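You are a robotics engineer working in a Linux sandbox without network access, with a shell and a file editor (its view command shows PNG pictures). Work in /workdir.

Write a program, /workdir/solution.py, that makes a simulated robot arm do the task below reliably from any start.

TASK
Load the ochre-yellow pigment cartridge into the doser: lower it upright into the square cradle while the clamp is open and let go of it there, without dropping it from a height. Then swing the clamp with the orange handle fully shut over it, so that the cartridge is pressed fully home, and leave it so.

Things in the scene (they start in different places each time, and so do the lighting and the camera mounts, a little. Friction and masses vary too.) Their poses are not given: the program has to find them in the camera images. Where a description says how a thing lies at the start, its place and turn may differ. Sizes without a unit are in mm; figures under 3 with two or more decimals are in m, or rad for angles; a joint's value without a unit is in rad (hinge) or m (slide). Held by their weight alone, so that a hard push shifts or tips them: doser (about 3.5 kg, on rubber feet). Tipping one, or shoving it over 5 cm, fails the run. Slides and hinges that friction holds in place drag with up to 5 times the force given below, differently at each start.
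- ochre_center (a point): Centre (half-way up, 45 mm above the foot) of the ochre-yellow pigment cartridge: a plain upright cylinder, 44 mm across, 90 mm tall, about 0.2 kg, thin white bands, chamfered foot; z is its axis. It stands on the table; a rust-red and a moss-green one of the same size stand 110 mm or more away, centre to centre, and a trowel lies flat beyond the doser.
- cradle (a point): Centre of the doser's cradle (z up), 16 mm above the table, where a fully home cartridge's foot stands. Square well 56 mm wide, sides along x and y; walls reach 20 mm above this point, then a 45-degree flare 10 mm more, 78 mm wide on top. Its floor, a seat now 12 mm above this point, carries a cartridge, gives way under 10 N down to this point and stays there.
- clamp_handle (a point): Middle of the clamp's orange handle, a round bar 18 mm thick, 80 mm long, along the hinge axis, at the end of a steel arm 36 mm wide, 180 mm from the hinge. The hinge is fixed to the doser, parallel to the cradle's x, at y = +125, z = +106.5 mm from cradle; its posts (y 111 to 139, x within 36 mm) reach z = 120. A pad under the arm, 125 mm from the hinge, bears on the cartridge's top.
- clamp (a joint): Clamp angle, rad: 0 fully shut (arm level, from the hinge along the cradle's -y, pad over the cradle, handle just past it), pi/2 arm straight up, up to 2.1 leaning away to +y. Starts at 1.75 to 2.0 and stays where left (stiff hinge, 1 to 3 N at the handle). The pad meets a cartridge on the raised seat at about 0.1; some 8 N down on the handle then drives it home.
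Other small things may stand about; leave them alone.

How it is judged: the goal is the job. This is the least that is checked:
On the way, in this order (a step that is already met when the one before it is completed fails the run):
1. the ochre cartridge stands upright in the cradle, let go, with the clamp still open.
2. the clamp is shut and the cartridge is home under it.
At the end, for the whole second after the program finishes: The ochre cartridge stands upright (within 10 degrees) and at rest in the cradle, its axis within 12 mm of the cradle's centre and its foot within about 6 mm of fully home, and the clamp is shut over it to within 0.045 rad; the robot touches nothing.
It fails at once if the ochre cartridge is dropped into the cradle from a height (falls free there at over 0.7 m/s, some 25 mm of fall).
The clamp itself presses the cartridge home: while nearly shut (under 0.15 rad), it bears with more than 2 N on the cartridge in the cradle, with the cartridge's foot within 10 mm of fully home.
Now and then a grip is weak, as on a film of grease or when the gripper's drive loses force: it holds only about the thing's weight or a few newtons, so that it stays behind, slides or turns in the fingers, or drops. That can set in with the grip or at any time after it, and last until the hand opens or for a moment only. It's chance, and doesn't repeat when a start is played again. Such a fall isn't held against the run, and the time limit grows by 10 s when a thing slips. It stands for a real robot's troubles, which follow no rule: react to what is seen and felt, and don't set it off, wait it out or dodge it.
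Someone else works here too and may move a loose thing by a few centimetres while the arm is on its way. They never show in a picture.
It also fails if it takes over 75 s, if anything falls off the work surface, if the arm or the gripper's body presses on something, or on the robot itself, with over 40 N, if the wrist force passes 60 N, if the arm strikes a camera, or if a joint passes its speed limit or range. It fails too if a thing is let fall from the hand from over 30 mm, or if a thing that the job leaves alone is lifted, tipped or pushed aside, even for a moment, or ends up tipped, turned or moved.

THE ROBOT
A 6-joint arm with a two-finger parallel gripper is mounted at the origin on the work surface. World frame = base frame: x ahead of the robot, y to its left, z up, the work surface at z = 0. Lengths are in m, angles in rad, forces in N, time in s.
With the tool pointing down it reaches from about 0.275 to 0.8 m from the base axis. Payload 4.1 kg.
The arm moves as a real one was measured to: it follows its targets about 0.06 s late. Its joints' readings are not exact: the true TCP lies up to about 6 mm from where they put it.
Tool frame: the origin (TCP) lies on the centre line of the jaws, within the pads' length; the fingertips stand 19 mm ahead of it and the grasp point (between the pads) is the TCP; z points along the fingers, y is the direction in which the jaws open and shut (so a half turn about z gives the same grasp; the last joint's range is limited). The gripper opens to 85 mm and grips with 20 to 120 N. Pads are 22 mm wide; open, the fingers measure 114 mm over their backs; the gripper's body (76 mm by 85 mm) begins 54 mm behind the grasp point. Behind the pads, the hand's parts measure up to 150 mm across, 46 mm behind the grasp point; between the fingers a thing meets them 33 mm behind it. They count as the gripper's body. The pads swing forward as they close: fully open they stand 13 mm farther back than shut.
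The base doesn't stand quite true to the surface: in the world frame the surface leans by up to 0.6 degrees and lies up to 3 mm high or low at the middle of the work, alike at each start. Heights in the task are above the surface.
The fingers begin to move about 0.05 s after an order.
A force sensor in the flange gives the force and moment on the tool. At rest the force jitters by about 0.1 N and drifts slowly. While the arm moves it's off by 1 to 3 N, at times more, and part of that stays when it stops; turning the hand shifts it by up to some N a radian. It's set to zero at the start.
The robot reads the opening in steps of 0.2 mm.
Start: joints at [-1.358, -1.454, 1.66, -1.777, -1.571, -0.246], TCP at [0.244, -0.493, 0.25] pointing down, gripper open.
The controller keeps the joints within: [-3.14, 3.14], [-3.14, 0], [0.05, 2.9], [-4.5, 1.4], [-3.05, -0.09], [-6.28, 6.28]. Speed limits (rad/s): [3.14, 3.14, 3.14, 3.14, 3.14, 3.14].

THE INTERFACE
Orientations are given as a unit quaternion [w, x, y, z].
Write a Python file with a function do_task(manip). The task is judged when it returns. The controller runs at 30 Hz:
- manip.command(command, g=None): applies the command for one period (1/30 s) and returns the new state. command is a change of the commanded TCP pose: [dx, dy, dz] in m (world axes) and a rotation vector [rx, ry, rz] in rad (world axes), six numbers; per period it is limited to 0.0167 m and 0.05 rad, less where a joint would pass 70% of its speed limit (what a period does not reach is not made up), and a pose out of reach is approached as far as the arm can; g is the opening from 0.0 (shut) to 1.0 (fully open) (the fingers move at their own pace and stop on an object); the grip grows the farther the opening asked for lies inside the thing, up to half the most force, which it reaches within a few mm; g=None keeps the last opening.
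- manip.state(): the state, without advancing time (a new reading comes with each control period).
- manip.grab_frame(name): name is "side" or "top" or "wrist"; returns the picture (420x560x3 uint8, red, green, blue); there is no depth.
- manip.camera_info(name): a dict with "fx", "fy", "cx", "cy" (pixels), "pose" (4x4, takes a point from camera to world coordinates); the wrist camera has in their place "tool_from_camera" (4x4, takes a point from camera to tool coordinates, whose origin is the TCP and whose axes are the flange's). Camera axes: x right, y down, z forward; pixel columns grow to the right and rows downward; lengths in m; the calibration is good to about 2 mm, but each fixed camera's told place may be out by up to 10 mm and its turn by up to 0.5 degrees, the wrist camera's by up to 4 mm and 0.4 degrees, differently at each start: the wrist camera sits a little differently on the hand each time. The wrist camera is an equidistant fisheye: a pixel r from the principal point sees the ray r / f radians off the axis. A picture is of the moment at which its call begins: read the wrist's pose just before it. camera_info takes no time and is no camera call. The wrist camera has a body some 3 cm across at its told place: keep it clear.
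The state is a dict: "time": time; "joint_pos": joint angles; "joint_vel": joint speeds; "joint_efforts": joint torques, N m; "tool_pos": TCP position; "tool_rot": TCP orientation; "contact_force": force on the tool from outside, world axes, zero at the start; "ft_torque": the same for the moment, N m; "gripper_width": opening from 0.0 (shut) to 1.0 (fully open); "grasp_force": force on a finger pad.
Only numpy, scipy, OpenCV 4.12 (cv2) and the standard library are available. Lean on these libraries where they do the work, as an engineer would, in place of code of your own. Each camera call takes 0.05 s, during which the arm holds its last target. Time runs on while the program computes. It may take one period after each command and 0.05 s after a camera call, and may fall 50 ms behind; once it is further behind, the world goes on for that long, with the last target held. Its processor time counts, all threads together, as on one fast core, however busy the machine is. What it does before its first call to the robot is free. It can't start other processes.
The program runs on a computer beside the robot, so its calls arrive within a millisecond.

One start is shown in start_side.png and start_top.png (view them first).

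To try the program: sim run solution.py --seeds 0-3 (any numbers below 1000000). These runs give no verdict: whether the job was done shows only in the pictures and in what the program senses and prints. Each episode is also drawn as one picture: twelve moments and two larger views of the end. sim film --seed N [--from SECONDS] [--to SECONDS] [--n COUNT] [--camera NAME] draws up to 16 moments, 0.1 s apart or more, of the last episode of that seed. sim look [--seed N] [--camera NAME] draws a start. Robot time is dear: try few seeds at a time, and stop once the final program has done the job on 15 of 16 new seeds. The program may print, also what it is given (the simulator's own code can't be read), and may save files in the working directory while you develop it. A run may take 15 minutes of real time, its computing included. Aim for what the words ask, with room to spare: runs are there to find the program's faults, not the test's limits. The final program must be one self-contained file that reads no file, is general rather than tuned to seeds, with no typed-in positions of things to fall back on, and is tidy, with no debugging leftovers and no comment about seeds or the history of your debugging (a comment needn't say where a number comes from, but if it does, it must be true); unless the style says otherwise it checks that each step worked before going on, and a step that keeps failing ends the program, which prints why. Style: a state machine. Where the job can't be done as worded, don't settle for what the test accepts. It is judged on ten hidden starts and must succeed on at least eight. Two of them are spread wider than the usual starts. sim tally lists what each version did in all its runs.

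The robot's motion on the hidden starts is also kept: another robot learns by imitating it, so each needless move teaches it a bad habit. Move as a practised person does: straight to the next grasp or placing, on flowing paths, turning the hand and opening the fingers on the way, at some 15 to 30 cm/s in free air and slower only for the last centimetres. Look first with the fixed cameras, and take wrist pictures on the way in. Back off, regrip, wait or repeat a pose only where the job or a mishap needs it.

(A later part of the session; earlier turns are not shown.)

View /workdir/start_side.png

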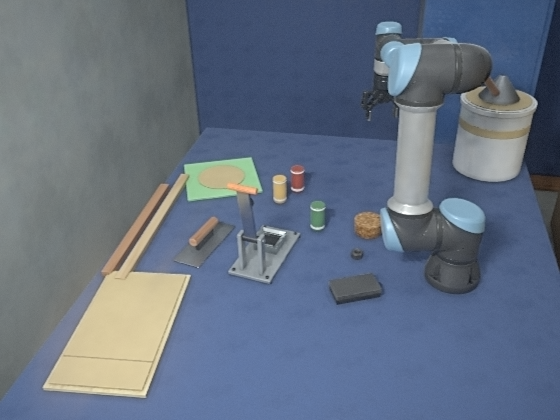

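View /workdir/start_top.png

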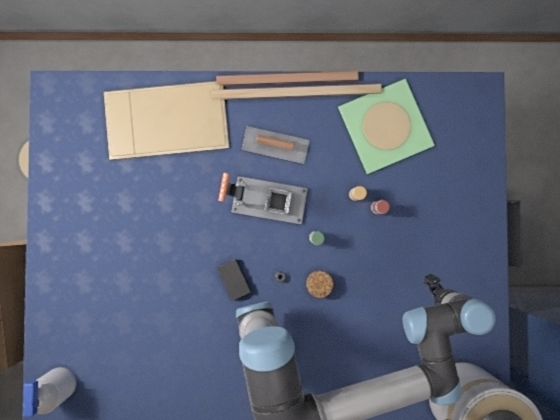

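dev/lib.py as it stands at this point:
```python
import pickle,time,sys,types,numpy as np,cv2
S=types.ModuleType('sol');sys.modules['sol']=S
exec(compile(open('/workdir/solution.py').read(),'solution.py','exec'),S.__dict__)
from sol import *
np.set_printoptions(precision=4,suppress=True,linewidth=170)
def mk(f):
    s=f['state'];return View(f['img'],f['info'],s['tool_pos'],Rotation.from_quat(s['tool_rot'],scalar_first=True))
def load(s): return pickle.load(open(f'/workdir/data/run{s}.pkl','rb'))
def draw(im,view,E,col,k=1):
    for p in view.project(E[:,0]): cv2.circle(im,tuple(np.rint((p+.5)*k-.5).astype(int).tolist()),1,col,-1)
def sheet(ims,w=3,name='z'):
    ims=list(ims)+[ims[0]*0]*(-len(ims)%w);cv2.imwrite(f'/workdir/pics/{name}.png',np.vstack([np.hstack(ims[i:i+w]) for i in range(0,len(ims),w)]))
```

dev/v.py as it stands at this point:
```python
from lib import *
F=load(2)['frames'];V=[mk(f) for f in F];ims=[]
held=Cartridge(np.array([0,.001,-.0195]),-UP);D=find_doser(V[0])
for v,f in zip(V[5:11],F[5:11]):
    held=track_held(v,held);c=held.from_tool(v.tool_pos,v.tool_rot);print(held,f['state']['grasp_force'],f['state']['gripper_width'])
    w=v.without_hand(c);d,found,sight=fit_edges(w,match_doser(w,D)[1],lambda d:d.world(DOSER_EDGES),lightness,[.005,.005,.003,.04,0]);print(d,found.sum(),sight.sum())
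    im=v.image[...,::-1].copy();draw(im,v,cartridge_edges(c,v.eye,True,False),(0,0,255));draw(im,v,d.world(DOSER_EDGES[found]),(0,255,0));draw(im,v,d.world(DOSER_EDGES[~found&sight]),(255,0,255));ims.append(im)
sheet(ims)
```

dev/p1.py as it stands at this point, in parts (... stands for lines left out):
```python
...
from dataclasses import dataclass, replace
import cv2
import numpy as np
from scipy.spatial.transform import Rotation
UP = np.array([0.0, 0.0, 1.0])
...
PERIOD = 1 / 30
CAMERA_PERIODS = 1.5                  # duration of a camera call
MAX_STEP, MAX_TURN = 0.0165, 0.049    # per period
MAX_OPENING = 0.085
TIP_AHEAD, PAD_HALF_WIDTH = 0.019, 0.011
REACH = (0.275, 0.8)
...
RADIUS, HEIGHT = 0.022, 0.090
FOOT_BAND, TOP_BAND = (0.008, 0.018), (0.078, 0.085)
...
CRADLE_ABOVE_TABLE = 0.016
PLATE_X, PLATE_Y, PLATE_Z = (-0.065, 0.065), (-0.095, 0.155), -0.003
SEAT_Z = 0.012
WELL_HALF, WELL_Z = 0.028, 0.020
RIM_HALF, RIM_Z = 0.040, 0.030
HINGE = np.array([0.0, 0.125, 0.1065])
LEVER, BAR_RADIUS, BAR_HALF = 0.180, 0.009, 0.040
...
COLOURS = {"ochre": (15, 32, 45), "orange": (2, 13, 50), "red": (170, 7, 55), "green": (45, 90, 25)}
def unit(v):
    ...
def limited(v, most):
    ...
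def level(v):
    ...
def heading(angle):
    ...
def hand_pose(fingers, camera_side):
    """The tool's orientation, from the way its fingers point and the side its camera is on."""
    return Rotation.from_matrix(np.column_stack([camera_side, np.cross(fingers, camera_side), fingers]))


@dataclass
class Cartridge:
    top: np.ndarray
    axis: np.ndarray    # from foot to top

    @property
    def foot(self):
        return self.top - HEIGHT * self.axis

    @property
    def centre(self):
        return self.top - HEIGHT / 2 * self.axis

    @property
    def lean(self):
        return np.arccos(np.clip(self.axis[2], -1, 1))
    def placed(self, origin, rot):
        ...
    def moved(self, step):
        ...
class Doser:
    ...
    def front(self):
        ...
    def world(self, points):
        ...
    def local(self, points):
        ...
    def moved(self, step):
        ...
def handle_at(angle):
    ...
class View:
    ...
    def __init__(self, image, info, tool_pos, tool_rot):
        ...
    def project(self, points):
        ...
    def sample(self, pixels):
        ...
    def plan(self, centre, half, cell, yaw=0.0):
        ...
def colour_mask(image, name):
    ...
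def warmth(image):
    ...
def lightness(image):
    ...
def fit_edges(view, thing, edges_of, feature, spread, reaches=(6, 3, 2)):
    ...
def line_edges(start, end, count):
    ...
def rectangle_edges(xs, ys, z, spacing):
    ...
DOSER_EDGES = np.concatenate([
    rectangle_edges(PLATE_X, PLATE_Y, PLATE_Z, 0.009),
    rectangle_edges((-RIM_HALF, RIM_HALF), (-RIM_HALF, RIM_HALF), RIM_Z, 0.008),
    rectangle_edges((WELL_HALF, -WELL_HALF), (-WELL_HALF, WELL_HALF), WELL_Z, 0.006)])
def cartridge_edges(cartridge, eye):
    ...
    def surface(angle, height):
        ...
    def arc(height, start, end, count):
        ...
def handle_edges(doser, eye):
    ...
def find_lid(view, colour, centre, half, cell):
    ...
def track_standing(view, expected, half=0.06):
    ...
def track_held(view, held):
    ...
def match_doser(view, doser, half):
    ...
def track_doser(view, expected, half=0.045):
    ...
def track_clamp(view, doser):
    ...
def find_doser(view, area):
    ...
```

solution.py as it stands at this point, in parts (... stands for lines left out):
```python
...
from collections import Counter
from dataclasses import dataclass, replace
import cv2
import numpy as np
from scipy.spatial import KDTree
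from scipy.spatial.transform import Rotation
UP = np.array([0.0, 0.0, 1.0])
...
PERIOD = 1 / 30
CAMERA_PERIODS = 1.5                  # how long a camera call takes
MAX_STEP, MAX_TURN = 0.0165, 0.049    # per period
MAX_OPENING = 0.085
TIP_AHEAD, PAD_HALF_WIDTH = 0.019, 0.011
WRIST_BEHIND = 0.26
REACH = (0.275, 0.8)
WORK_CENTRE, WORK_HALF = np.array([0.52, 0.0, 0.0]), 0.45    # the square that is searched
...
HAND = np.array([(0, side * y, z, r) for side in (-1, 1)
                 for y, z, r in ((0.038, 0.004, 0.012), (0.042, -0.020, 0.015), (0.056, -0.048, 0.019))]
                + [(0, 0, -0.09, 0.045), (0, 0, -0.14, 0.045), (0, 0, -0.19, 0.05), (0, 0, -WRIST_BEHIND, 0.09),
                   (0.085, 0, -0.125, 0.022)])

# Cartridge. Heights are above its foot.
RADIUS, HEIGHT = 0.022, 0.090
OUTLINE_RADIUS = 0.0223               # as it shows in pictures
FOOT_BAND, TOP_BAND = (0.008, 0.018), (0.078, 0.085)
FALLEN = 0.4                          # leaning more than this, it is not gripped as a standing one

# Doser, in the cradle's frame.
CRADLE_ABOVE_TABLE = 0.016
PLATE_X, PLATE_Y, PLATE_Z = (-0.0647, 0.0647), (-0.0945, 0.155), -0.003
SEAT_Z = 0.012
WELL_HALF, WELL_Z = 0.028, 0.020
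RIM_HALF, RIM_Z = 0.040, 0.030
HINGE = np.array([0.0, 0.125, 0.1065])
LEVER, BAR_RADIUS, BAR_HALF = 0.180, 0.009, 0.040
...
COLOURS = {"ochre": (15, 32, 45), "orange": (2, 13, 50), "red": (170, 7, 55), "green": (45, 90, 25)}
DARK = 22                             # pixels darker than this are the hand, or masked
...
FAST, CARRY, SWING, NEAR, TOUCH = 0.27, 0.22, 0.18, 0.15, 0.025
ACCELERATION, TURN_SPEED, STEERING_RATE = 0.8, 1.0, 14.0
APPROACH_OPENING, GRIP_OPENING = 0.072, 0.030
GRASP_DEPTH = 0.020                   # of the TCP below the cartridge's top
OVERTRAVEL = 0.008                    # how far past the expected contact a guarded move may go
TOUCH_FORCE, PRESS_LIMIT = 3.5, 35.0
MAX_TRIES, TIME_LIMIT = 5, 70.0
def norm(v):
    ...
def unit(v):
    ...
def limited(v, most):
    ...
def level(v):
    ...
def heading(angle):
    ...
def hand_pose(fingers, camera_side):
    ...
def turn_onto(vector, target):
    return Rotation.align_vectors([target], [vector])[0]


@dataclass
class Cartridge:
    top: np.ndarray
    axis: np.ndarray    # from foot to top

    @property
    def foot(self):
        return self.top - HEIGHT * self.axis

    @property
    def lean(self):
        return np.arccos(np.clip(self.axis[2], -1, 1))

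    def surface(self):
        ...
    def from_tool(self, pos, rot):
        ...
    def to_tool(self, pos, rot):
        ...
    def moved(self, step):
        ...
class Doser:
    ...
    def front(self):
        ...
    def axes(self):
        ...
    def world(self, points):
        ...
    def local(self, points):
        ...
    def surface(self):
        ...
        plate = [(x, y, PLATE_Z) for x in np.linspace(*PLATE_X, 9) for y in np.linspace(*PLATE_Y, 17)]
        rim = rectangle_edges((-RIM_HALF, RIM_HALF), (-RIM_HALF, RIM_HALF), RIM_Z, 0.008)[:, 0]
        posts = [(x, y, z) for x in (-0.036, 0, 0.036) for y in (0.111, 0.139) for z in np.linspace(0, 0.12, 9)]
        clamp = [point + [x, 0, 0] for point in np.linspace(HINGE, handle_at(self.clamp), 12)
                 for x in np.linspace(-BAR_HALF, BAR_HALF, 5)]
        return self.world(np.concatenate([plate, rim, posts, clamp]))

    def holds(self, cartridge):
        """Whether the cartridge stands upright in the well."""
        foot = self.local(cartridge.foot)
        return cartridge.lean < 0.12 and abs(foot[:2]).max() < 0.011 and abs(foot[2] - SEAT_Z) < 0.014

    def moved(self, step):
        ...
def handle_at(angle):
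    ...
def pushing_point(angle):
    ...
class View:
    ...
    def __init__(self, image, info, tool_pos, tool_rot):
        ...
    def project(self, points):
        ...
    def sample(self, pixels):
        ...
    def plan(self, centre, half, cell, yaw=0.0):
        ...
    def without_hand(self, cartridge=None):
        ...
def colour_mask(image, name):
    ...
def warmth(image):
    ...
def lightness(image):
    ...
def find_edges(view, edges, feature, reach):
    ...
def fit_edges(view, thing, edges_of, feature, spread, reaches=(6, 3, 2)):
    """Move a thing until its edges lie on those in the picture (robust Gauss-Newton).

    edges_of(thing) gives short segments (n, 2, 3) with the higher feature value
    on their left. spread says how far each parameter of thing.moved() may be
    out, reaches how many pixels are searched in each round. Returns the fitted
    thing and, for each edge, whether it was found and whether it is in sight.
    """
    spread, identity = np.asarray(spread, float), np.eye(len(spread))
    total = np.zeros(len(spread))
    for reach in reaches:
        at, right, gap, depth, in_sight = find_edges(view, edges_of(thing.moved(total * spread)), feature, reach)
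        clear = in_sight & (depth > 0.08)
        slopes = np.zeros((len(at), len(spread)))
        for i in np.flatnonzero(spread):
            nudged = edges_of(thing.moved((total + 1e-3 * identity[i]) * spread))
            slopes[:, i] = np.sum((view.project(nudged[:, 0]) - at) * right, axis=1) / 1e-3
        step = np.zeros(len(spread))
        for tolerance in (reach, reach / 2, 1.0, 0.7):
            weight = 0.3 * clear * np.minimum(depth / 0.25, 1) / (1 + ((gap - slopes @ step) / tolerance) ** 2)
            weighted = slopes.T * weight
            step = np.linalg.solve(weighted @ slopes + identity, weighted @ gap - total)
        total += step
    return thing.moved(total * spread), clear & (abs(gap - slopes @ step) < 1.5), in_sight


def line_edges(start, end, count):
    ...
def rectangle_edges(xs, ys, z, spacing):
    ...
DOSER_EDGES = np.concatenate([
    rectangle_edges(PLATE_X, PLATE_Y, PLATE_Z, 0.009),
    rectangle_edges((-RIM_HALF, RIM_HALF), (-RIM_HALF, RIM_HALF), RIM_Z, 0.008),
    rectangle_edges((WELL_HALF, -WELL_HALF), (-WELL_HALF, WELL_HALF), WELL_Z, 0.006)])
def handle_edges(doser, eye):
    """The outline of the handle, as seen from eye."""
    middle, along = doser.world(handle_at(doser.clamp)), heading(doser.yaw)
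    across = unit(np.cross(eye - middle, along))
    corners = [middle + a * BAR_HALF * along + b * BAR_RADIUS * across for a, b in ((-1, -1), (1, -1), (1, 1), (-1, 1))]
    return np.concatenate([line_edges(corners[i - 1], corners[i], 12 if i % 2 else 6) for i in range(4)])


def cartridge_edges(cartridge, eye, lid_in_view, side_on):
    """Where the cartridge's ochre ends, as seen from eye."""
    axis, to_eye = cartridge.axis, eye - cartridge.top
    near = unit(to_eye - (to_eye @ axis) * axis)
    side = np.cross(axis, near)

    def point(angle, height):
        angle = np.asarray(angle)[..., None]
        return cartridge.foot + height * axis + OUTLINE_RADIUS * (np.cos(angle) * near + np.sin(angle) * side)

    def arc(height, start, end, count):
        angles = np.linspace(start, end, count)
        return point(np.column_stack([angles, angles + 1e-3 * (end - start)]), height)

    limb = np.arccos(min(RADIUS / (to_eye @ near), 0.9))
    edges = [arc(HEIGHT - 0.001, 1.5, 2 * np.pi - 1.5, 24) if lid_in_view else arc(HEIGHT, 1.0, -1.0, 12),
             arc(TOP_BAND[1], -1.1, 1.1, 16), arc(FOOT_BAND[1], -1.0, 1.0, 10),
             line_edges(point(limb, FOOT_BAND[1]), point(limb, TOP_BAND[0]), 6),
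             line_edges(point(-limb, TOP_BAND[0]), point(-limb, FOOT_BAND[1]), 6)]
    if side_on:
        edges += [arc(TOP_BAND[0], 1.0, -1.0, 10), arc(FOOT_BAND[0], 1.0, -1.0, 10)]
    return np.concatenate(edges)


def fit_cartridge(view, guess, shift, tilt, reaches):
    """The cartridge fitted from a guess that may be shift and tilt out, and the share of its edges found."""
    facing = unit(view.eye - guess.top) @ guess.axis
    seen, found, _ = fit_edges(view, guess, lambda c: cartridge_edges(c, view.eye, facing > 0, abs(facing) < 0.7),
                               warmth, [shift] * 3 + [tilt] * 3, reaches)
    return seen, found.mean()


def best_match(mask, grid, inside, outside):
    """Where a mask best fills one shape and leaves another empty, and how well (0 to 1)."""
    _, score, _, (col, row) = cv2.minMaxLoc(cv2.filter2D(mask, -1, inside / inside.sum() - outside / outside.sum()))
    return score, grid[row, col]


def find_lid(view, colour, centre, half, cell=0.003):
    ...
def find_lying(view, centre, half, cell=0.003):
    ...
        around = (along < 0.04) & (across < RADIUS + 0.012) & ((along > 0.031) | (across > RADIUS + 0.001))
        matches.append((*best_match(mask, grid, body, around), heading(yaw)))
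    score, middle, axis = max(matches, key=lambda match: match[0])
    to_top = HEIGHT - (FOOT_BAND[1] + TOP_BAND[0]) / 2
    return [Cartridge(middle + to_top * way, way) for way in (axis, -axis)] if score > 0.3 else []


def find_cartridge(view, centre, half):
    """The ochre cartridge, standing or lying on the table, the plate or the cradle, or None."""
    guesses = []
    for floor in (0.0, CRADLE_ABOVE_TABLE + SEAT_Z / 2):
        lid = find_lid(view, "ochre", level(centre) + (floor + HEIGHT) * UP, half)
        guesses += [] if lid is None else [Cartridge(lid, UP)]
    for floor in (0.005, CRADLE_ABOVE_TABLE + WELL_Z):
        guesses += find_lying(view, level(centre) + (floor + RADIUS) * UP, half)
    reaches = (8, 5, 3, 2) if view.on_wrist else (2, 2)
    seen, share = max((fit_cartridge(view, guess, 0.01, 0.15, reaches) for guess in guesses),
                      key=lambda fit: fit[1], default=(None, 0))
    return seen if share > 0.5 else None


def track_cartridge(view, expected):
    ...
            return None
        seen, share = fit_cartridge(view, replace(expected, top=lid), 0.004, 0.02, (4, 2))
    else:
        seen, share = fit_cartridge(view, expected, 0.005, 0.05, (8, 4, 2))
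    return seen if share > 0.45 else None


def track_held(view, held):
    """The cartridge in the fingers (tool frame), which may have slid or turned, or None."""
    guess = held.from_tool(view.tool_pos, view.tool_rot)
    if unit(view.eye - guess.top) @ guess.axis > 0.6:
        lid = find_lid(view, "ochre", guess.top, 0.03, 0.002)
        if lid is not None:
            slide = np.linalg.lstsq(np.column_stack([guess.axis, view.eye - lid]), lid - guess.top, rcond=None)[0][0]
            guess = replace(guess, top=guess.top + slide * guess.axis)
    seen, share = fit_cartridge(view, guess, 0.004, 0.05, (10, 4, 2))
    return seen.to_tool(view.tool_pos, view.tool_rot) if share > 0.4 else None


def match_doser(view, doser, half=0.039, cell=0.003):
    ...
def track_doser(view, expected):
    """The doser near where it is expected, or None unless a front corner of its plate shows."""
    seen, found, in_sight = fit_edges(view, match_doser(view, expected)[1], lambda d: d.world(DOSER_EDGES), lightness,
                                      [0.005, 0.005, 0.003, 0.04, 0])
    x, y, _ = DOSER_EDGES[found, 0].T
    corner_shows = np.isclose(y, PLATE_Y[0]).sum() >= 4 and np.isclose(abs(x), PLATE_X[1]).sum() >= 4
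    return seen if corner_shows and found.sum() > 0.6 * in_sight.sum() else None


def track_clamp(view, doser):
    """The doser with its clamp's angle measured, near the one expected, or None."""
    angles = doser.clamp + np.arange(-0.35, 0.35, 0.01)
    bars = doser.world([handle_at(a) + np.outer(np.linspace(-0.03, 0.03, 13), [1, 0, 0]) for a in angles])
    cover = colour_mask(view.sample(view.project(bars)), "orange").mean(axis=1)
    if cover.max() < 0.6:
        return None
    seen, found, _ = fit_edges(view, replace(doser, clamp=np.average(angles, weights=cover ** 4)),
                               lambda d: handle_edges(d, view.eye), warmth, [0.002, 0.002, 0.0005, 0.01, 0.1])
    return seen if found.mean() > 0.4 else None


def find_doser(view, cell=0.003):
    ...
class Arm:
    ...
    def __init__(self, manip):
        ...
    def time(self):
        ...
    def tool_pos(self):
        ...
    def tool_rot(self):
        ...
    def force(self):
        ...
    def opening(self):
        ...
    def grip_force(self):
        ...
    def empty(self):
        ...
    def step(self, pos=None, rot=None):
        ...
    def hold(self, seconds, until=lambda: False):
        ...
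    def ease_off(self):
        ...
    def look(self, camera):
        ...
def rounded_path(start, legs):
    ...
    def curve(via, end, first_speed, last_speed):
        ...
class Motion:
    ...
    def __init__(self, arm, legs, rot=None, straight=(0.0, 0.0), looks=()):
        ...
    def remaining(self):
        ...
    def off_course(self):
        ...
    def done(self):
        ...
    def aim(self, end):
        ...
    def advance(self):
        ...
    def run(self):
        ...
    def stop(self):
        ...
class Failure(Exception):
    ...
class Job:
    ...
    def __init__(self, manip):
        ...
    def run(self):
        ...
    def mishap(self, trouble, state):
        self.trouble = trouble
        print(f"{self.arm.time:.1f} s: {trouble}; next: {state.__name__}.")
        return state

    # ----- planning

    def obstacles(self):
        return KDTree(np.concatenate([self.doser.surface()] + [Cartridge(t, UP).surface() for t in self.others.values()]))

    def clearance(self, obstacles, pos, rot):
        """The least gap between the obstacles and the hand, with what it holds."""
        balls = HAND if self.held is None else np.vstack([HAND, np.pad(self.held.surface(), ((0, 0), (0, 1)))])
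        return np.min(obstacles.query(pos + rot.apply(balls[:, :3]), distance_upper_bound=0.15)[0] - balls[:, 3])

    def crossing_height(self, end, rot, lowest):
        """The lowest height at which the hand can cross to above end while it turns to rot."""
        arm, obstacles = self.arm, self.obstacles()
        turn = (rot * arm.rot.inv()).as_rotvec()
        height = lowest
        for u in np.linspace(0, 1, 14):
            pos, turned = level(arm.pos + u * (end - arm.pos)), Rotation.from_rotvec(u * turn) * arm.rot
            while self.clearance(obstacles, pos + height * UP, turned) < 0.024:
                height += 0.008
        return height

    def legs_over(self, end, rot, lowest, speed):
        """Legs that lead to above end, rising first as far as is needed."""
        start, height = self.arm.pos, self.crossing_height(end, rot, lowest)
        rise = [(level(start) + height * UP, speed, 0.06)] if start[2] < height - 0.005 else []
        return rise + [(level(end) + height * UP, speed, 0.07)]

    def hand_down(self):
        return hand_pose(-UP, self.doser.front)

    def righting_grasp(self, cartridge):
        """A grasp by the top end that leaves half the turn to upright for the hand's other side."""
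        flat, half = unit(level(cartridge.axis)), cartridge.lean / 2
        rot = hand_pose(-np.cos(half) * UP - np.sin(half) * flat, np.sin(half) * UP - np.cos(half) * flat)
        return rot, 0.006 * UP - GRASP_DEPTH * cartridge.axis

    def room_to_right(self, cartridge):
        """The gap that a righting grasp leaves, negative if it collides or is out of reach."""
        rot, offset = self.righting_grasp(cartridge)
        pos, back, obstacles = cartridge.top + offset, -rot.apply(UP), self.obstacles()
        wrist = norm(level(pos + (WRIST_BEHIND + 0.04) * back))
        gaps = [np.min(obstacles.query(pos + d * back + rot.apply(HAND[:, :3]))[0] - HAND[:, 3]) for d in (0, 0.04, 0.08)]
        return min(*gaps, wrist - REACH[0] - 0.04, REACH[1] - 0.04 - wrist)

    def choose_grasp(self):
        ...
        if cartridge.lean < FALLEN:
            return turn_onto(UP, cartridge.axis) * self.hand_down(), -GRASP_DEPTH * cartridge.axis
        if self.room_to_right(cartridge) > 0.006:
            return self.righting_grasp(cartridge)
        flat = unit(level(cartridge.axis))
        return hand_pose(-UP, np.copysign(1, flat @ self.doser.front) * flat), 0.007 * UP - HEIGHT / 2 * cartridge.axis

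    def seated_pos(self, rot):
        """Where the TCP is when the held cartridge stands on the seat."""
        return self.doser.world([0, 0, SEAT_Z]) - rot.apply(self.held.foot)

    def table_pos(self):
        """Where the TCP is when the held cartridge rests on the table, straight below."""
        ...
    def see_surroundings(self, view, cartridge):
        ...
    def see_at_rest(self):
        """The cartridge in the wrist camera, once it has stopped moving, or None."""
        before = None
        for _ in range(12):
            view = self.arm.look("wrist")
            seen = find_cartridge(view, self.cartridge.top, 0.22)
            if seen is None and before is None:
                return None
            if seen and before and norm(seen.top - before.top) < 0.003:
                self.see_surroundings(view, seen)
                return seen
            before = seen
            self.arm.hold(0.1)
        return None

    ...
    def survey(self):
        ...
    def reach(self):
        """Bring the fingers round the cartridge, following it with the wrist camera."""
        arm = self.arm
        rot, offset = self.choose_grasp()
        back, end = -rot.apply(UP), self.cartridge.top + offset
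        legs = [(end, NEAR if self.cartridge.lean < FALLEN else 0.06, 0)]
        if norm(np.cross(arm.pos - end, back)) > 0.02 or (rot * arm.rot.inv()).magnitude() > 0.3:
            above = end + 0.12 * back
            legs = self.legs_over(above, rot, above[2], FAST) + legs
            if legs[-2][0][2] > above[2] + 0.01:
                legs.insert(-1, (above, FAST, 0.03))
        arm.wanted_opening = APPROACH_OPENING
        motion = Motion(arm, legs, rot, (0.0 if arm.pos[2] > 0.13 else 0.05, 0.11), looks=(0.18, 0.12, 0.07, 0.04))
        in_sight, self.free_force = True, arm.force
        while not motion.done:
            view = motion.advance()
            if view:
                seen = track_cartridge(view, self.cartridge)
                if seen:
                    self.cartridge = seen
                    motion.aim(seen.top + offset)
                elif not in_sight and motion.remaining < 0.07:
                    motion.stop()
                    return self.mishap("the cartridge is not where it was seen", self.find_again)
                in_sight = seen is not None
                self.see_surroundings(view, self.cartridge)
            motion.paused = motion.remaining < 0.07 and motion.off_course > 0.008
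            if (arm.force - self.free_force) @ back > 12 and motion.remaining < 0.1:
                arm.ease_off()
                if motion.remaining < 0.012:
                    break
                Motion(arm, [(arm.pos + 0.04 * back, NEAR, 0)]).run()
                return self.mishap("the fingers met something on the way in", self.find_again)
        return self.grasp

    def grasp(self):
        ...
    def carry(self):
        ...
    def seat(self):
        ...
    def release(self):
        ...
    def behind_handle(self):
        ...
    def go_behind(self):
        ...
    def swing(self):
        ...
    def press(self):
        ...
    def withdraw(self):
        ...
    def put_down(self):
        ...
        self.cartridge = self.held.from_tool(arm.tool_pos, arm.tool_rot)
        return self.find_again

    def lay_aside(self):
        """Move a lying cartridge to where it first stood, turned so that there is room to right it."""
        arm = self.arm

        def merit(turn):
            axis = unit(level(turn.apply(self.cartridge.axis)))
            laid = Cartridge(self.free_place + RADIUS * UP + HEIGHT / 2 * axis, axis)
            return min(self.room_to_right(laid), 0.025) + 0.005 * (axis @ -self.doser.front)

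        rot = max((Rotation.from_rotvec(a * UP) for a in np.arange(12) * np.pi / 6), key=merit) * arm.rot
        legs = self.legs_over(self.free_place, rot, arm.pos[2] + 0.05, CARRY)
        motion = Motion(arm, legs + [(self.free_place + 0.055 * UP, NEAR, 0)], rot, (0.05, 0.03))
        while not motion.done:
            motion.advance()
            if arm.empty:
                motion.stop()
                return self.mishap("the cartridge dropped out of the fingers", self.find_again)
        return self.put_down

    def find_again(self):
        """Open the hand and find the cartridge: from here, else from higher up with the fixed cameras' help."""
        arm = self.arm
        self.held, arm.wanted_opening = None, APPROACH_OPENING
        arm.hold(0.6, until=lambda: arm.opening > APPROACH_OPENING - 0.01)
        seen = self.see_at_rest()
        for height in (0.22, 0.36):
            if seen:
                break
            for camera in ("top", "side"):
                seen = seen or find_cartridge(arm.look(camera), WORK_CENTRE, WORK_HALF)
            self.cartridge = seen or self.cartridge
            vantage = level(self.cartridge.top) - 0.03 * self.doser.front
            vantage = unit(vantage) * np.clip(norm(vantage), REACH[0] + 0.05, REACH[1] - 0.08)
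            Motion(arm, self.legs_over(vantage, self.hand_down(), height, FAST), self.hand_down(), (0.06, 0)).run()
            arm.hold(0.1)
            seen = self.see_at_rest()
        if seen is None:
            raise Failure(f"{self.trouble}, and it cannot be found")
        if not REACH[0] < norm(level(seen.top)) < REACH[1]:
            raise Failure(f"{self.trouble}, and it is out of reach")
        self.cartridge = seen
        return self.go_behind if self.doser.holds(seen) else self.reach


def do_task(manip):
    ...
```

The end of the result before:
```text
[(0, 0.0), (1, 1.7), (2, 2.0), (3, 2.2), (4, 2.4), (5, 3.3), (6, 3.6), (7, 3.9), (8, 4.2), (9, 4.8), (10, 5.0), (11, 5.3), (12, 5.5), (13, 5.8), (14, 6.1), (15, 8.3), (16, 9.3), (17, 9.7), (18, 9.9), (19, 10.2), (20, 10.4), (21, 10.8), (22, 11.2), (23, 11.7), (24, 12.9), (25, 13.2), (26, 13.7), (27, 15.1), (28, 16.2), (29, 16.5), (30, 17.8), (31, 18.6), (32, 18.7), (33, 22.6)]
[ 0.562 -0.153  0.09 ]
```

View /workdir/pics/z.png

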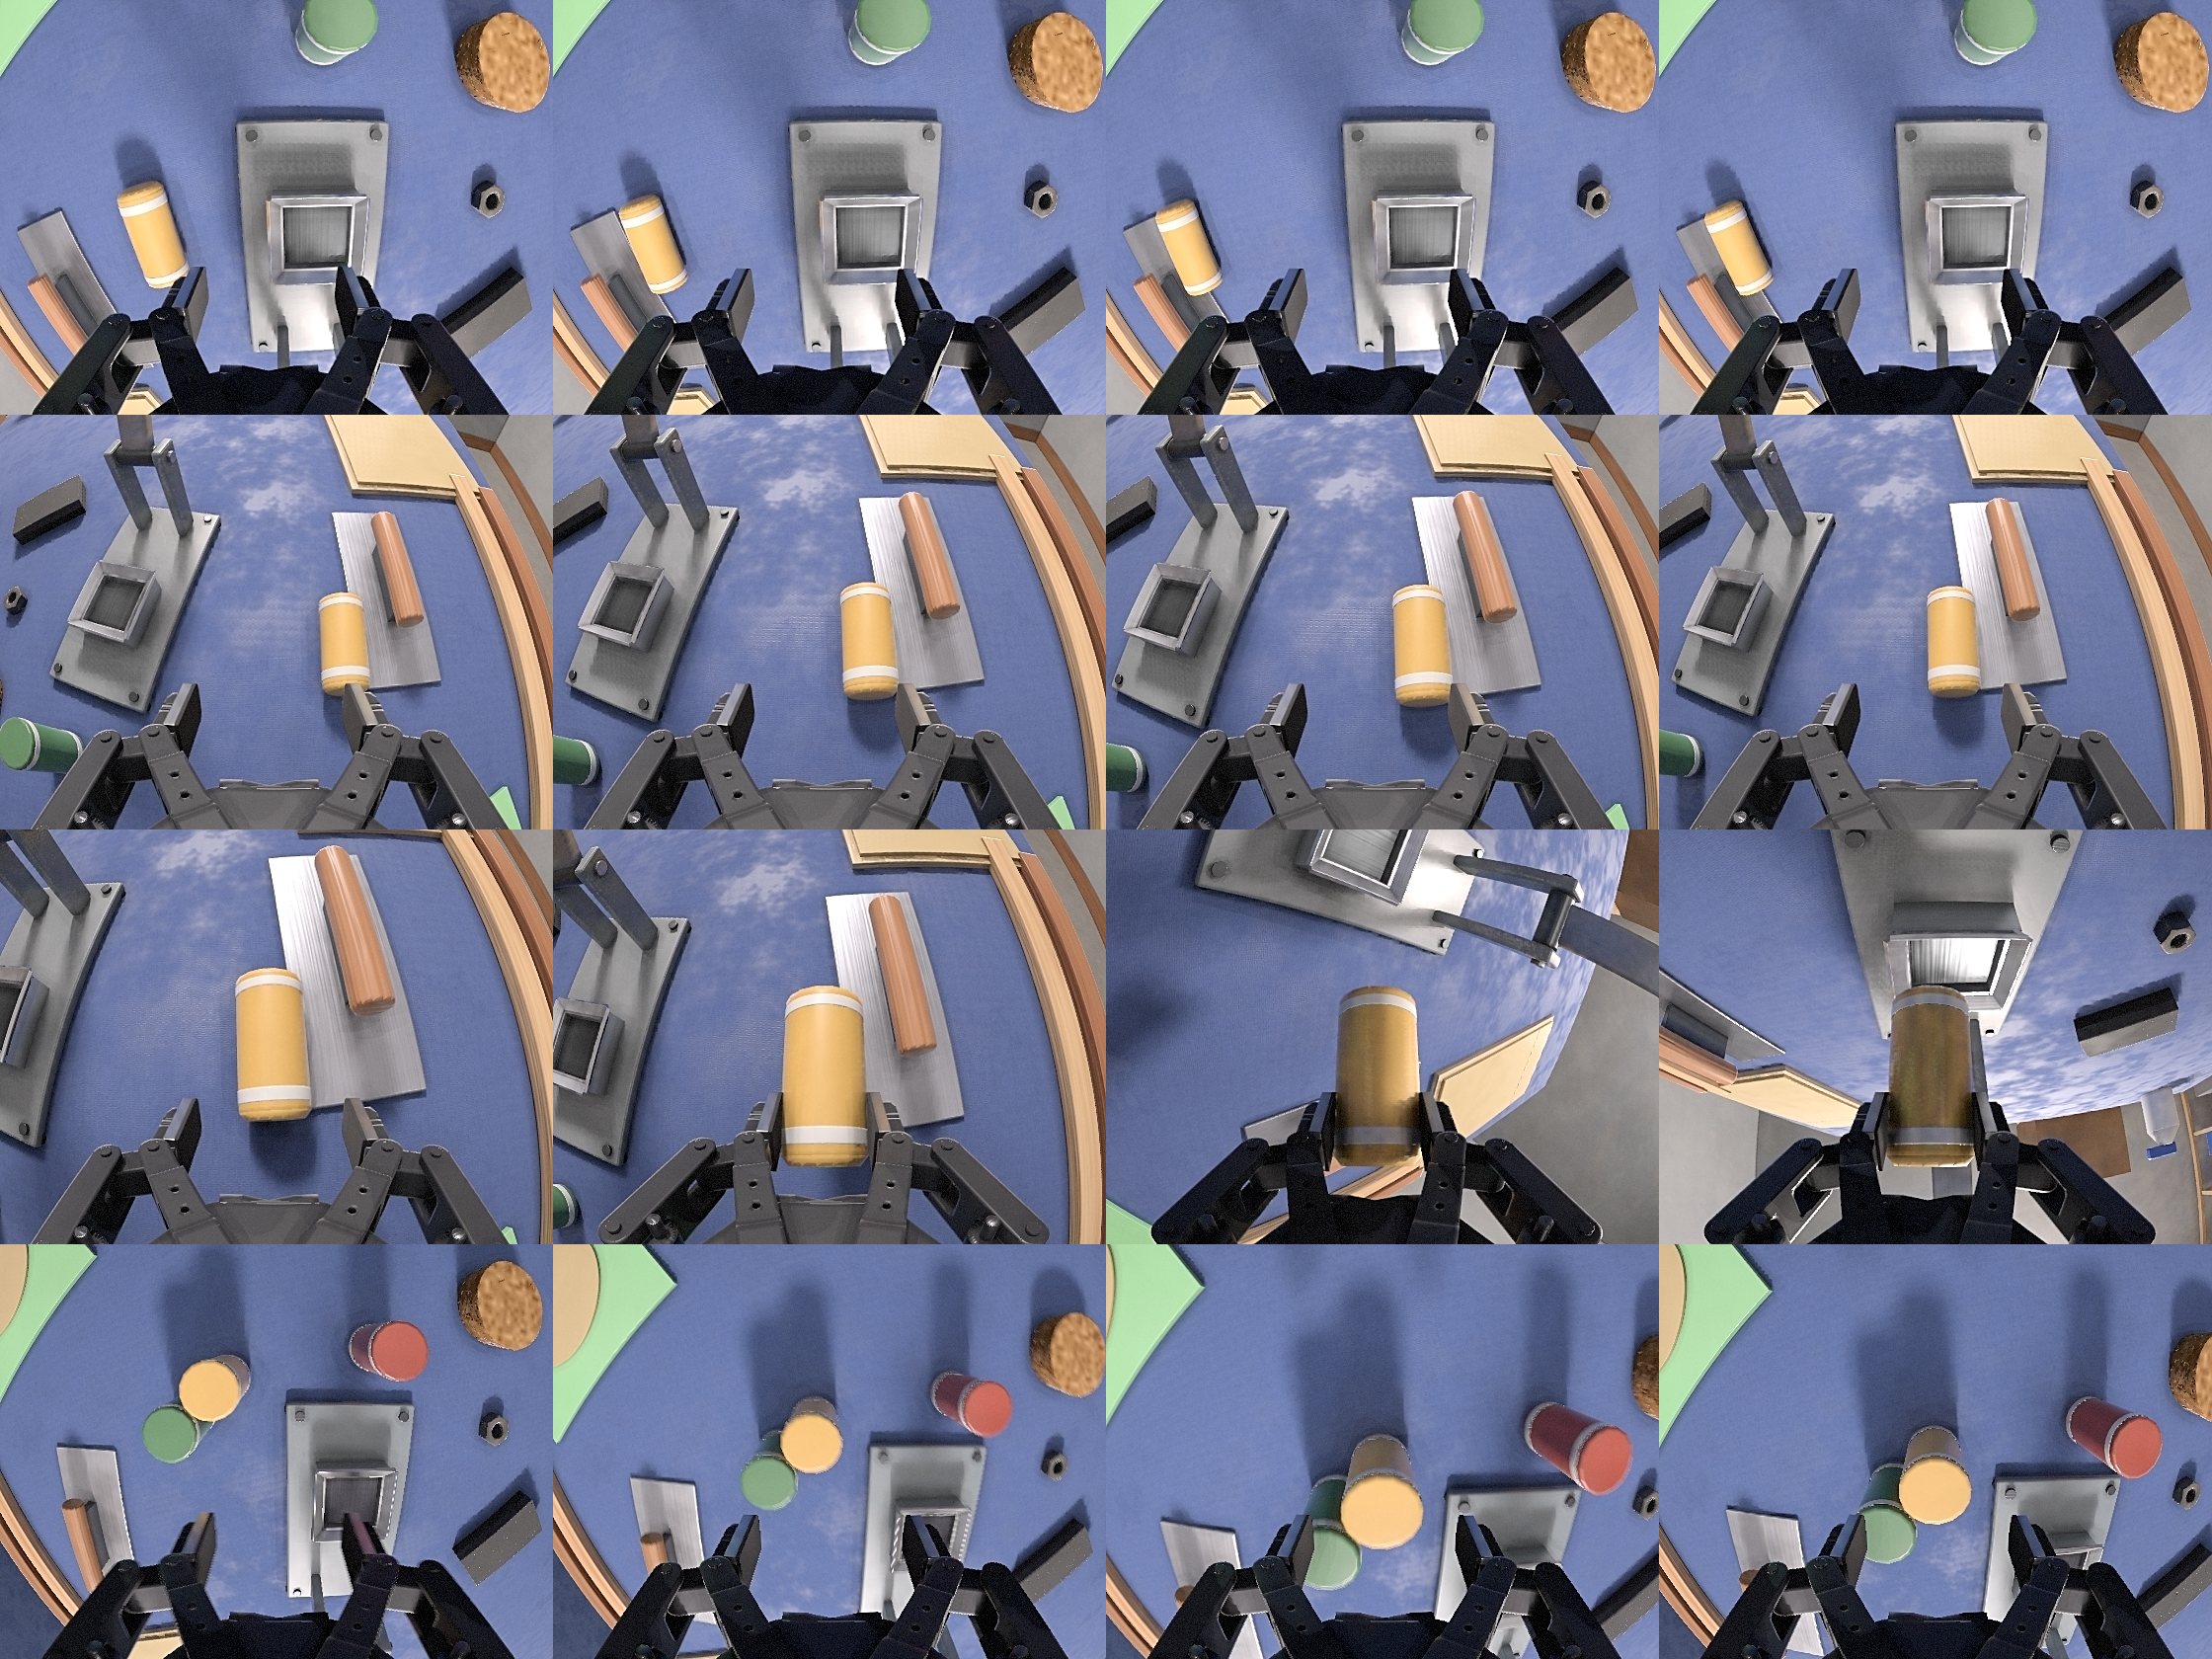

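```bash
cd /workdir/dev; cat > v.py <<'E'
from lib import *
F=load(10)['frames'];V=[mk(f) for f in F];ims=[]
for i in (17,19,22,23):
    v=V[i];g=find_lying(v,np.array([.68,-.09,.02]),.1)[0];mid=g.top-.042*g.axis
    im,_=v.plan(mid,.06,.00025,np.arctan2(g.axis[1],g.axis[0]));print(i,mid,g.axis)
    # profile along the top line of the cylinder
    h=np.arange(-.06,.06,.00025);P=mid+h[:,None]*g.axis+.022*UP;w=warmth(v.sample(v.project(P[None])))[0];d=np.gradient(cv2.GaussianBlur(w[None],(0,0),2)[0])
    k=[j for j in range(1,len(d)-1) if abs(d[j])>.012 and abs(d[j])>=abs(d[j-1]) and abs(d[j])>abs(d[j+1])];print([(round(h[j]*1e3,1),int(np.sign(d[j]))) for j in k])
    ims.append(im[...,::-1])
sheet(ims,2)
E
python3 v.py
```

View /workdir/pics/z.png

```text
17 [ 0.683 -0.081  0.02 ] [0. 1. 0.]
[(np.float64(-57.0), 1), (np.float64(-44.7), -1), (np.float64(-36.7), 1), (np.float64(22.5), -1), (np.float64(24.3), -1), (np.float64(30.3), 1), (np.float64(36.0), -1)]
19 [ 0.683 -0.081  0.02 ] [0. 1. 0.]
[(np.float64(-57.2), 1), (np.float64(-45.0), -1), (np.float64(-36.7), 1), (np.float64(24.0), -1), (np.float64(30.5), 1), (np.float64(35.8), -1)]
22 [ 0.683 -0.081  0.02 ] [0. 1. 0.]
[(np.float64(-59.0), 1), (np.float64(-57.5), 1), (np.float64(-54.7), 1), (np.float64(-45.7), -1), (np.float64(-37.5), 1), (np.float64(23.5), -1), (np.float64(29.5), 1), (np.float64(35.0), -1)]
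23 [ 0.683 -0.084  0.02 ] [0. 1. 0.]
[(np.float64(-56.2), 1), (np.float64(-54.2), 1), (np.float64(-42.5), -1), (np.float64(-34.5), 1), (np.float64(26.3), -1), (np.float64(32.5), 1), (np.float64(34.5), -1), (np.float64(37.8), -1)]
```

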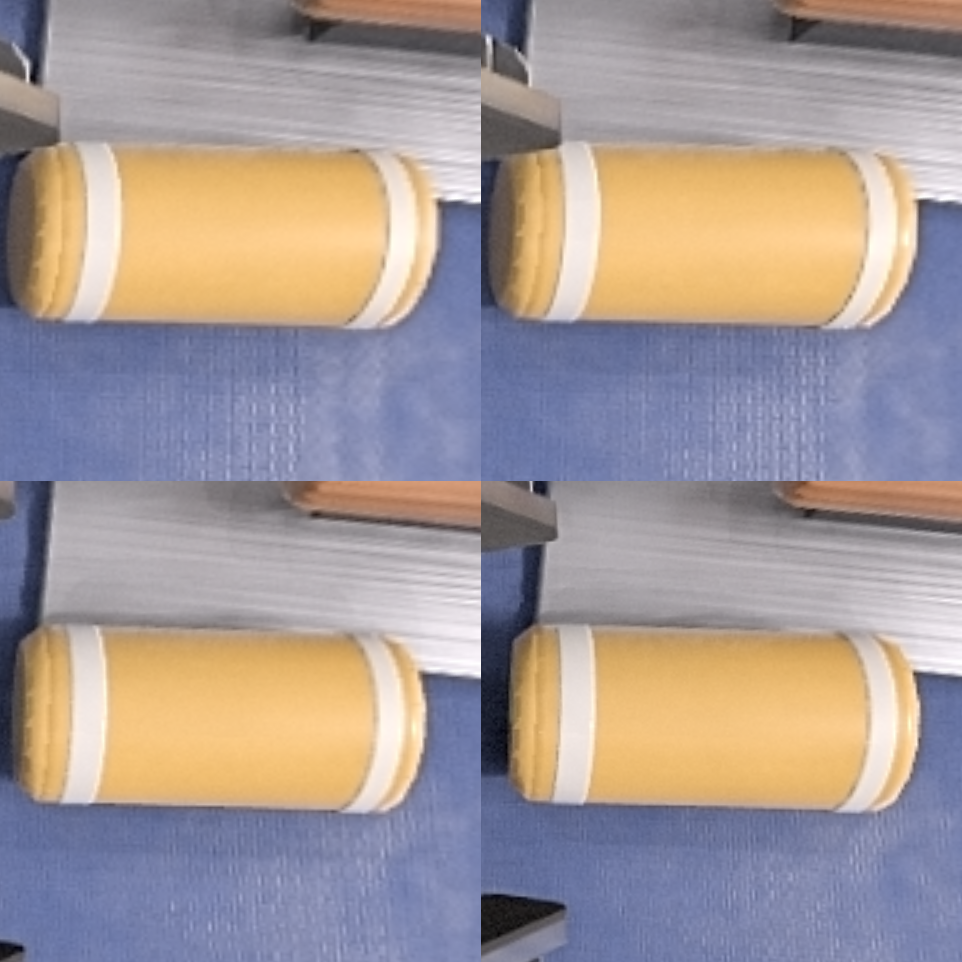

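```bash
cd /workdir; python3 - <<'E'
s=open('solution.py').read()
def rep(a,b):
    global s
    assert s.count(a)==1,(s.count(a),a);s=s.replace(a,b)
def between(a,b,new):
    global s
    i=s.index(a);j=s.index(b,i);s=s[:i]+new+s[j:]
rep("(0.008, 0.018), (0.078, 0.085)","(0.0095, 0.0175), (0.0785, 0.0845)")
rep('''    @property
    def lean(self):''','''    @property
    def centre(self):
        return self.top - HEIGHT / 2 * self.axis

    @property
    def lean(self):''')
rep('''    def holds(self, cartridge):''','''    def is_under(self, point):
        x, y, _ = self.local(point)
        return abs(x) < PLATE_X[1] + RADIUS and PLATE_Y[0] - RADIUS < y < PLATE_Y[1] + RADIUS

    def holds(self, cartridge):''')
between("def cartridge_edges(","def best_match",'''def cartridge_edges(cartridge, eye, facing):
    """Where the cartridge's ochre ends, as seen from eye; facing is 1 seen from the top, 0 from the side."""
    axis, to_eye = cartridge.axis, eye - cartridge.top
    near = unit(to_eye - (to_eye @ axis) * axis)
    side = np.cross(axis, near)

    def point(angle, height, radius=OUTLINE_RADIUS):
        angle = np.asarray(angle)[..., None]
        return cartridge.foot + height * axis + radius * (np.cos(angle) * near + np.sin(angle) * side)

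    def arc(height, start, end, count, radius=OUTLINE_RADIUS):
        angles = np.linspace(start, end, count)
        return point(np.column_stack([angles, angles + 1e-3 * (end - start)]), height, radius)

    limb = np.arccos(min(RADIUS / (to_eye @ near), 0.9))
    edges = [arc(TOP_BAND[1], -1.1, 1.1, 16), arc(FOOT_BAND[1], -1.0, 1.0, 10),
             line_edges(point(limb, FOOT_BAND[1]), point(limb, TOP_BAND[0]), 8),
             line_edges(point(-limb, TOP_BAND[0]), point(-limb, FOOT_BAND[1]), 8)]
    if facing > 0.6:
        edges += [arc(HEIGHT - 0.001, 1.5, 2 * np.pi - 1.5, 24)]
    else:
        edges += [arc(TOP_BAND[0], 1.0, -1.0, 10), arc(FOOT_BAND[0], 1.1, -1.1, 16)]
    return np.concatenate(edges)


def fit_cartridge(view, guess, shift, tilt, reaches):
    """The cartridge fitted from a guess that may be shift and tilt out, and how well it fits (0 to 1)."""
    facing = unit(view.eye - guess.centre) @ guess.axis
    seen, fits, _ = fit_edges(view, guess, lambda c: cartridge_edges(c, view.eye, facing), warmth,
                              [shift] * 3 + [tilt] * 3, reaches)
    return seen, fits.mean()


''')
rep('''    thing and, for each edge, whether it was found and whether it is in sight.''','''    thing and, for each edge, how well it fits (0 to 1) and whether it is in sight.''')
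rep("clear & (abs(gap - slopes @ step) < 1.5), in_sight","clear / (1 + (gap - slopes @ step) ** 2), in_sight")
rep("    seen, found, in_sight = fit_edges(view, match_doser(view, expected)[1], lambda d: d.world(DOSER_EDGES), lightness,\n                                      [0.005, 0.005, 0.003, 0.04, 0])\n","    seen, fits, in_sight = fit_edges(view, match_doser(view, expected)[1], lambda d: d.world(DOSER_EDGES), lightness,\n                                     [0.005, 0.005, 0.003, 0.04, 0])\n    found = fits > 0.3\n")
rep("    seen, found, _ = fit_edges(view, replace(doser, clamp=np.average(angles, weights=cover ** 4)),\n                               lambda","    seen, fits, _ = fit_edges(view, replace(doser, clamp=np.average(angles, weights=cover ** 4)),\n                              lambda")
rep("return seen if found.mean() > 0.4 else None","return seen if fits.mean() > 0.3 else None")
between("def find_cartridge(","def track_held",'''def best_fit(view, guesses, shift, tilt):
    """The guess that fits best once refined, or None if none fits well."""
    reaches = (6, 4, 2) if view.on_wrist else (2, 1)
    seen, score = max((fit_cartridge(view, guess, shift, tilt, reaches) for guess in guesses),
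                      key=lambda fit: fit[1], default=(None, 0))
    return seen if score > 0.42 else None


def find_cartridge(view, doser, centre, half):
    """The ochre cartridge, standing or lying on the table or on the doser, or None."""
    guesses = []
    for floor, middle, reach in ((0.0, centre, half), (CRADLE_ABOVE_TABLE + PLATE_Z, doser.cradle, 0.13),
                                 (CRADLE_ABOVE_TABLE + (SEAT_Z + RIM_Z) / 2, doser.cradle, 0.04)):
        lid = find_lid(view, "ochre", level(middle) + (floor + HEIGHT) * UP, reach)
        found = find_lying(view, level(middle) + (floor + RADIUS) * UP, reach)
        found += [] if lid is None else [Cartridge(lid, UP)]
        guesses += [guess for guess in found if floor == 0 or doser.is_under(guess.centre)]
    return best_fit(view, guesses, 0.006, 0.12)


def track_cartridge(view, expected):
    """The cartridge within a few centimetres of where it is expected, or None."""
    if expected.lean > FALLEN:
        return best_fit(view, [expected] + find_lying(view, expected.centre, 0.05), 0.004, 0.06)
    lid = find_lid(view, "ochre", expected.top, 0.07, 0.002)
    return None if lid is None else best_fit(view, [replace(expected, top=lid)], 0.004, 0.015)


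''')
rep('''    seen, share = fit_cartridge(view, guess, 0.004, 0.05, (10, 4, 2))
    return seen.to_tool(view.tool_pos, view.tool_rot) if share > 0.4 else None''','''    seen, score = fit_cartridge(view, guess, 0.004, 0.05, (10, 4, 2))
    return seen.to_tool(view.tool_pos, view.tool_rot) if score > 0.35 else None''')
between("    def obstacles(self):","    def hand_down",'''    def obstacles(self):
        others = [Cartridge(top, UP).surface() for top in self.others.values()]
        return KDTree(np.concatenate([self.doser.surface(), *others]))

    def clearance(self, obstacles, positions, rots):
        """The least gap between the obstacles and the hand, with what it holds, over some poses."""
        balls = HAND if self.held is None else np.vstack([HAND, np.pad(self.held.surface(), ((0, 0), (0, 1)))])
        centres = np.asarray(positions)[..., None, :] + balls[:, :3] @ np.swapaxes(rots.as_matrix(), -1, -2)
        return np.min(obstacles.query(centres, distance_upper_bound=0.13)[0] - balls[:, 3])

    def legs_over(self, end, rot, lowest, speed):
        """Legs to above end: straight if that is clear, else bowed round what is in the way, else higher."""
        arm, obstacles = self.arm, self.obstacles()
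        start, end = level(arm.pos), level(end)
        sideways = np.cross(UP, end - start) / max(norm(end - start), 0.1)
        u = np.linspace(0, 1, 15)[:, None]
        rots = Rotation.from_rotvec(u * (rot * arm.rot.inv()).as_rotvec()) * arm.rot
        for height in lowest + np.arange(0, 0.45, 0.015):
            for bow in (0, 0.03, -0.03, 0.06, -0.06, 0.09, -0.09):
                track = start + u * (end - start) + (1 - abs(2 * u - 1)) * bow * sideways + height * UP
                if (bow == 0 or norm(level(track[7])) > REACH[0] + 0.05) and self.clearance(obstacles, track, rots) > 0.024:
                    rise = [(track[0], speed, 0.06)] if arm.pos[2] < height - 0.005 else []
                    return rise + ([(track[7], speed, 0.05)] if bow else []) + [(track[-1], speed, 0.07)]
        raise Failure("no clear path was found")

''')
between("    def room_to_right(","    def seated_pos",'''    def room_for(self, obstacles, cartridge, grasp):
        """The gap that a grasp leaves on its way in, negative if it collides or is out of reach."""
        rot, offset = grasp
        pos, back = cartridge.top + offset, -rot.apply(UP)
        wrist = norm(level(pos + WRIST_BEHIND * back)), norm(level(pos + (WRIST_BEHIND + 0.12) * back))
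        gap = self.clearance(obstacles, pos + np.outer([0, 0.03, 0.06], back), rot)
        return min(gap, min(wrist) - REACH[0] + 0.01, REACH[1] + 0.01 - max(wrist))

    def choose_grasp(self):
        """The hand's orientation and its offset from the cartridge's top: the first of the options with room."""
        cartridge, obstacles = self.cartridge, self.obstacles()
        if cartridge.lean < FALLEN:
            tilt = turn_onto(UP, cartridge.axis) if cartridge.lean > 0.1 else Rotation.identity()
            options = [(tilt * Rotation.from_rotvec(yaw * UP) * self.hand_down(), -GRASP_DEPTH * cartridge.axis)
                       for yaw in sorted(np.arange(-6, 7) * np.pi / 12, key=abs)]
        else:
            flat = unit(level(cartridge.axis))
            from_above = hand_pose(-UP, np.copysign(1, flat @ self.doser.front) * flat)
            options = [self.righting_grasp(cartridge)]
            options += [(from_above, 0.008 * UP - depth * cartridge.axis) for depth in (0.045, 0.03, 0.06, 0.018, 0.072)]
        room = np.minimum([self.room_for(obstacles, cartridge, option) for option in options], 0.008)
        if room.max() < -0.003:
            raise Failure("there is no room for the fingers round the cartridge")
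        return options[room.argmax()]

''')
rep("seen = find_cartridge(view, self.cartridge.top, 0.22)","seen = find_cartridge(view, self.doser, (before or self.cartridge).centre, 0.22)")
rep("find_cartridge(arm.look(camera), WORK_CENTRE","find_cartridge(arm.look(camera), self.doser, WORK_CENTRE")
rep('''                if seen:
                    self.cartridge = seen
                    motion.aim''','''                if seen and seen.axis @ self.cartridge.axis < 0.95:
                    self.cartridge = seen
                    motion.stop()
                    return self.mishap("the cartridge lies otherwise than it seemed", self.reach)
                if seen:
                    self.cartridge = seen
                    motion.aim''')
between("        def merit(turn):","        rot = max((Rot",'''        def merit(turn):
            axis = unit(level(turn.apply(self.cartridge.axis)))
            laid = Cartridge(self.free_place + RADIUS * UP + HEIGHT / 2 * axis, axis)
            return min(self.room_for(obstacles, laid, self.righting_grasp(laid)), 0.02) - 0.004 * turn.magnitude()

        held, self.held, obstacles = self.held, None, self.obstacles()
''')
rep('''        legs = self.legs_over(self.free_place, rot''','''        self.held = held
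        legs = self.legs_over(self.free_place, rot''')
open('solution.py','w').write(s)
E
cd dev; cat > v.py <<'E'
from lib import *
import sol
F=load(10)['frames'];V=[mk(f) for f in F];D=find_doser(V[0]);D=track_doser(V[9].without_hand(),D)
f0=sol.fit_cartridge
def f(*a):
    r=f0(*a);print('      ',r[0].top.round(3),r[0].axis.round(2),round(r[1],2));return r
sol.fit_cartridge=f
for i in range(9,25):
    t=time.process_time();c=find_cartridge(V[i],D,np.array([.62,-.1,0]),.22);print(i,c,round(time.process_time()-t,3))
sol.fit_cartridge=f0
for s in (2,6,8,9,11):
    F=load(s)['frames'];V=[mk(f) for f in F];c=Cartridge(find_lid(V[0],'ochre',WORK_CENTRE+.09*UP,.45),UP);o=[]
    for v in V[1:5]:
        l=find_lid(v,'ochre',c.top,.07,.002)
        if l is not None: c,sc=fit_cartridge(v,replace(c,top=l),.004,.015,(6,4,2));o.append((round(sc,2),round(c.top[2],4),round(c.lean,3)))
    print(s,np.array(o).tolist())
E
python3 v.py
```

```text
       [ 0.601 -0.037  0.021] [0.02 1.   0.01] 0.88
       [ 0.597 -0.119  0.025] [ 0.1  -0.98 -0.18] 0.36
       [ 0.565 -0.099  0.09 ] [ 0.14 -0.12  0.98] 0.27
9 Cartridge(top=array([ 0.6005, -0.0369,  0.0205]), axis=array([0.0181, 0.9997, 0.0147])) 0.09
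       [0.774 0.164 0.021] [ 1.   -0.05  0.04] 0.17
       [0.689 0.165 0.021] [-1.    0.03 -0.01] 0.14
       [0.662 0.076 0.089] [-0.03 -0.02  1.  ] 0.21
10 None 0.087
       [0.774 0.164 0.02 ] [ 1.   -0.05  0.04] 0.17
       [0.69  0.164 0.021] [-1.    0.02 -0.01] 0.14
       [0.662 0.076 0.089] [-0.03 -0.02  1.  ] 0.21
11 None 0.083
       [0.774 0.164 0.02 ] [ 1.   -0.05  0.04] 0.16
       [0.69  0.164 0.021] [-1.    0.03 -0.01] 0.14
       [0.662 0.076 0.089] [-0.03 -0.02  1.  ] 0.22
12 None 0.084
       [0.774 0.164 0.02 ] [ 1.   -0.05  0.04] 0.16
       [0.69  0.164 0.021] [-1.    0.02 -0.01] 0.14
       [0.662 0.076 0.089] [-0.03 -0.02  1.  ] 0.21
13 None 0.085
       [0.774 0.164 0.02 ] [ 1.   -0.05  0.04] 0.16
       [0.69  0.164 0.02 ] [-1.    0.02 -0.02] 0.15
       [0.66  0.075 0.09 ] [-0.01 -0.02  1.  ] 0.22
14 None 0.085
       [0.882 0.171 0.023] [1.   0.05 0.04] 0.19
       [0.8   0.166 0.019] [-0.99 -0.16  0.04] 0.21
       [ 0.642 -0.108  0.09 ] [-0.07  0.1   0.99] 0.09
15 None 0.087
       [ 0.684 -0.033  0.018] [ 0.01  1.   -0.01] 0.31
       [ 0.684 -0.114  0.02 ] [-0.01 -0.99  0.1 ] 0.36
       [ 0.663 -0.111  0.093] [-0.08  0.05  1.  ] 0.27
16 None 0.086
       [ 0.683 -0.032  0.016] [-0.    1.   -0.02] 0.31
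       [ 0.684 -0.114  0.02 ] [ 0.   -0.99  0.11] 0.36
       [ 0.68  -0.111  0.096] [-0.06  0.1   0.99] 0.36
17 None 0.089
       [ 0.683 -0.043  0.018] [-0.03  1.    0.05] 0.84
       [ 0.684 -0.117  0.02 ] [ 0.02 -1.    0.05] 0.33
       [ 0.675 -0.111  0.099] [-0.02  0.05  1.  ] 0.32
18 Cartridge(top=array([ 0.6829, -0.043 ,  0.0177]), axis=array([-0.033 ,  0.9981,  0.052 ])) 0.084
       [ 0.683 -0.043  0.018] [-0.03  1.    0.05] 0.84
       [ 0.684 -0.117  0.02 ] [ 0.01 -1.    0.04] 0.33
       [ 0.675 -0.111  0.098] [-0.04  0.04  1.  ] 0.33
19 Cartridge(top=array([ 0.6829, -0.0429,  0.0177]), axis=array([-0.0329,  0.9981,  0.0524])) 0.089
       [ 0.683 -0.043  0.018] [-0.03  1.    0.05] 0.86
       [ 0.684 -0.117  0.02 ] [ 0.01 -1.    0.04] 0.33
       [ 0.675 -0.111  0.099] [-0.    0.05  1.  ] 0.3
20 Cartridge(top=array([ 0.6828, -0.043 ,  0.0178]), axis=array([-0.0337,  0.9981,  0.0512])) 0.082
       [ 0.682 -0.043  0.017] [-0.03  1.    0.05] 0.83
       [ 0.684 -0.13   0.017] [ 0.01 -1.   -0.01] 0.63
       [ 0.684 -0.111  0.093] [-0.01  0.12  0.99] 0.34
21 Cartridge(top=array([ 0.6824, -0.043 ,  0.0174]), axis=array([-0.0327,  0.9982,  0.0496])) 0.084
       [ 0.682 -0.033  0.017] [-0.02  1.    0.01] 0.3
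       [ 0.684 -0.116  0.018] [ 0.02 -1.    0.08] 0.35
       [ 0.684 -0.106  0.094] [ 0.01 -0.06  1.  ] 0.37
22 None 0.085
       [ 0.683 -0.045  0.019] [-0.03  1.    0.03] 0.8
       [ 0.684 -0.131  0.018] [ 0.01 -1.    0.01] 0.51
       [ 0.685 -0.103  0.089] [0.02 0.01 1.  ] 0.31
23 Cartridge(top=array([ 0.6826, -0.0453,  0.0194]), axis=array([-0.0271,  0.9992,  0.0301])) 0.085
       [ 0.685 -0.047  0.021] [ 0.02  1.   -0.08] 0.8
       [ 0.683 -0.13   0.024] [-0.01 -1.    0.08] 0.56
       [ 0.685 -0.098  0.09 ] [ 0.02 -0.02  1.  ] 0.43
24 Cartridge(top=array([ 0.6846, -0.0467,  0.0207]), axis=array([ 0.0198,  0.9966, -0.0799])) 0.09
2 [[0.85, 0.0898, 0.004], [0.84, 0.0896, 0.004], [0.8, 0.0893, 0.009], [0.81, 0.0891, 0.009]]
6 [[0.7, 0.092, 0.004], [0.85, 0.0938, 0.008], [0.84, 0.0933, 0.014], [0.81, 0.0929, 0.019]]
8 [[0.72, 0.0921, 0.006], [0.82, 0.093, 0.009], [0.8, 0.0923, 0.016], [0.75, 0.0918, 0.021]]
9 [[0.72, 0.0911, 0.003], [0.81, 0.0937, 0.003], [0.82, 0.0931, 0.003], [0.74, 0.0915, 0.002]]
11 [[0.77, 0.0903, 0.011], [0.83, 0.0892, 0.023], [0.79, 0.0887, 0.027]]
```

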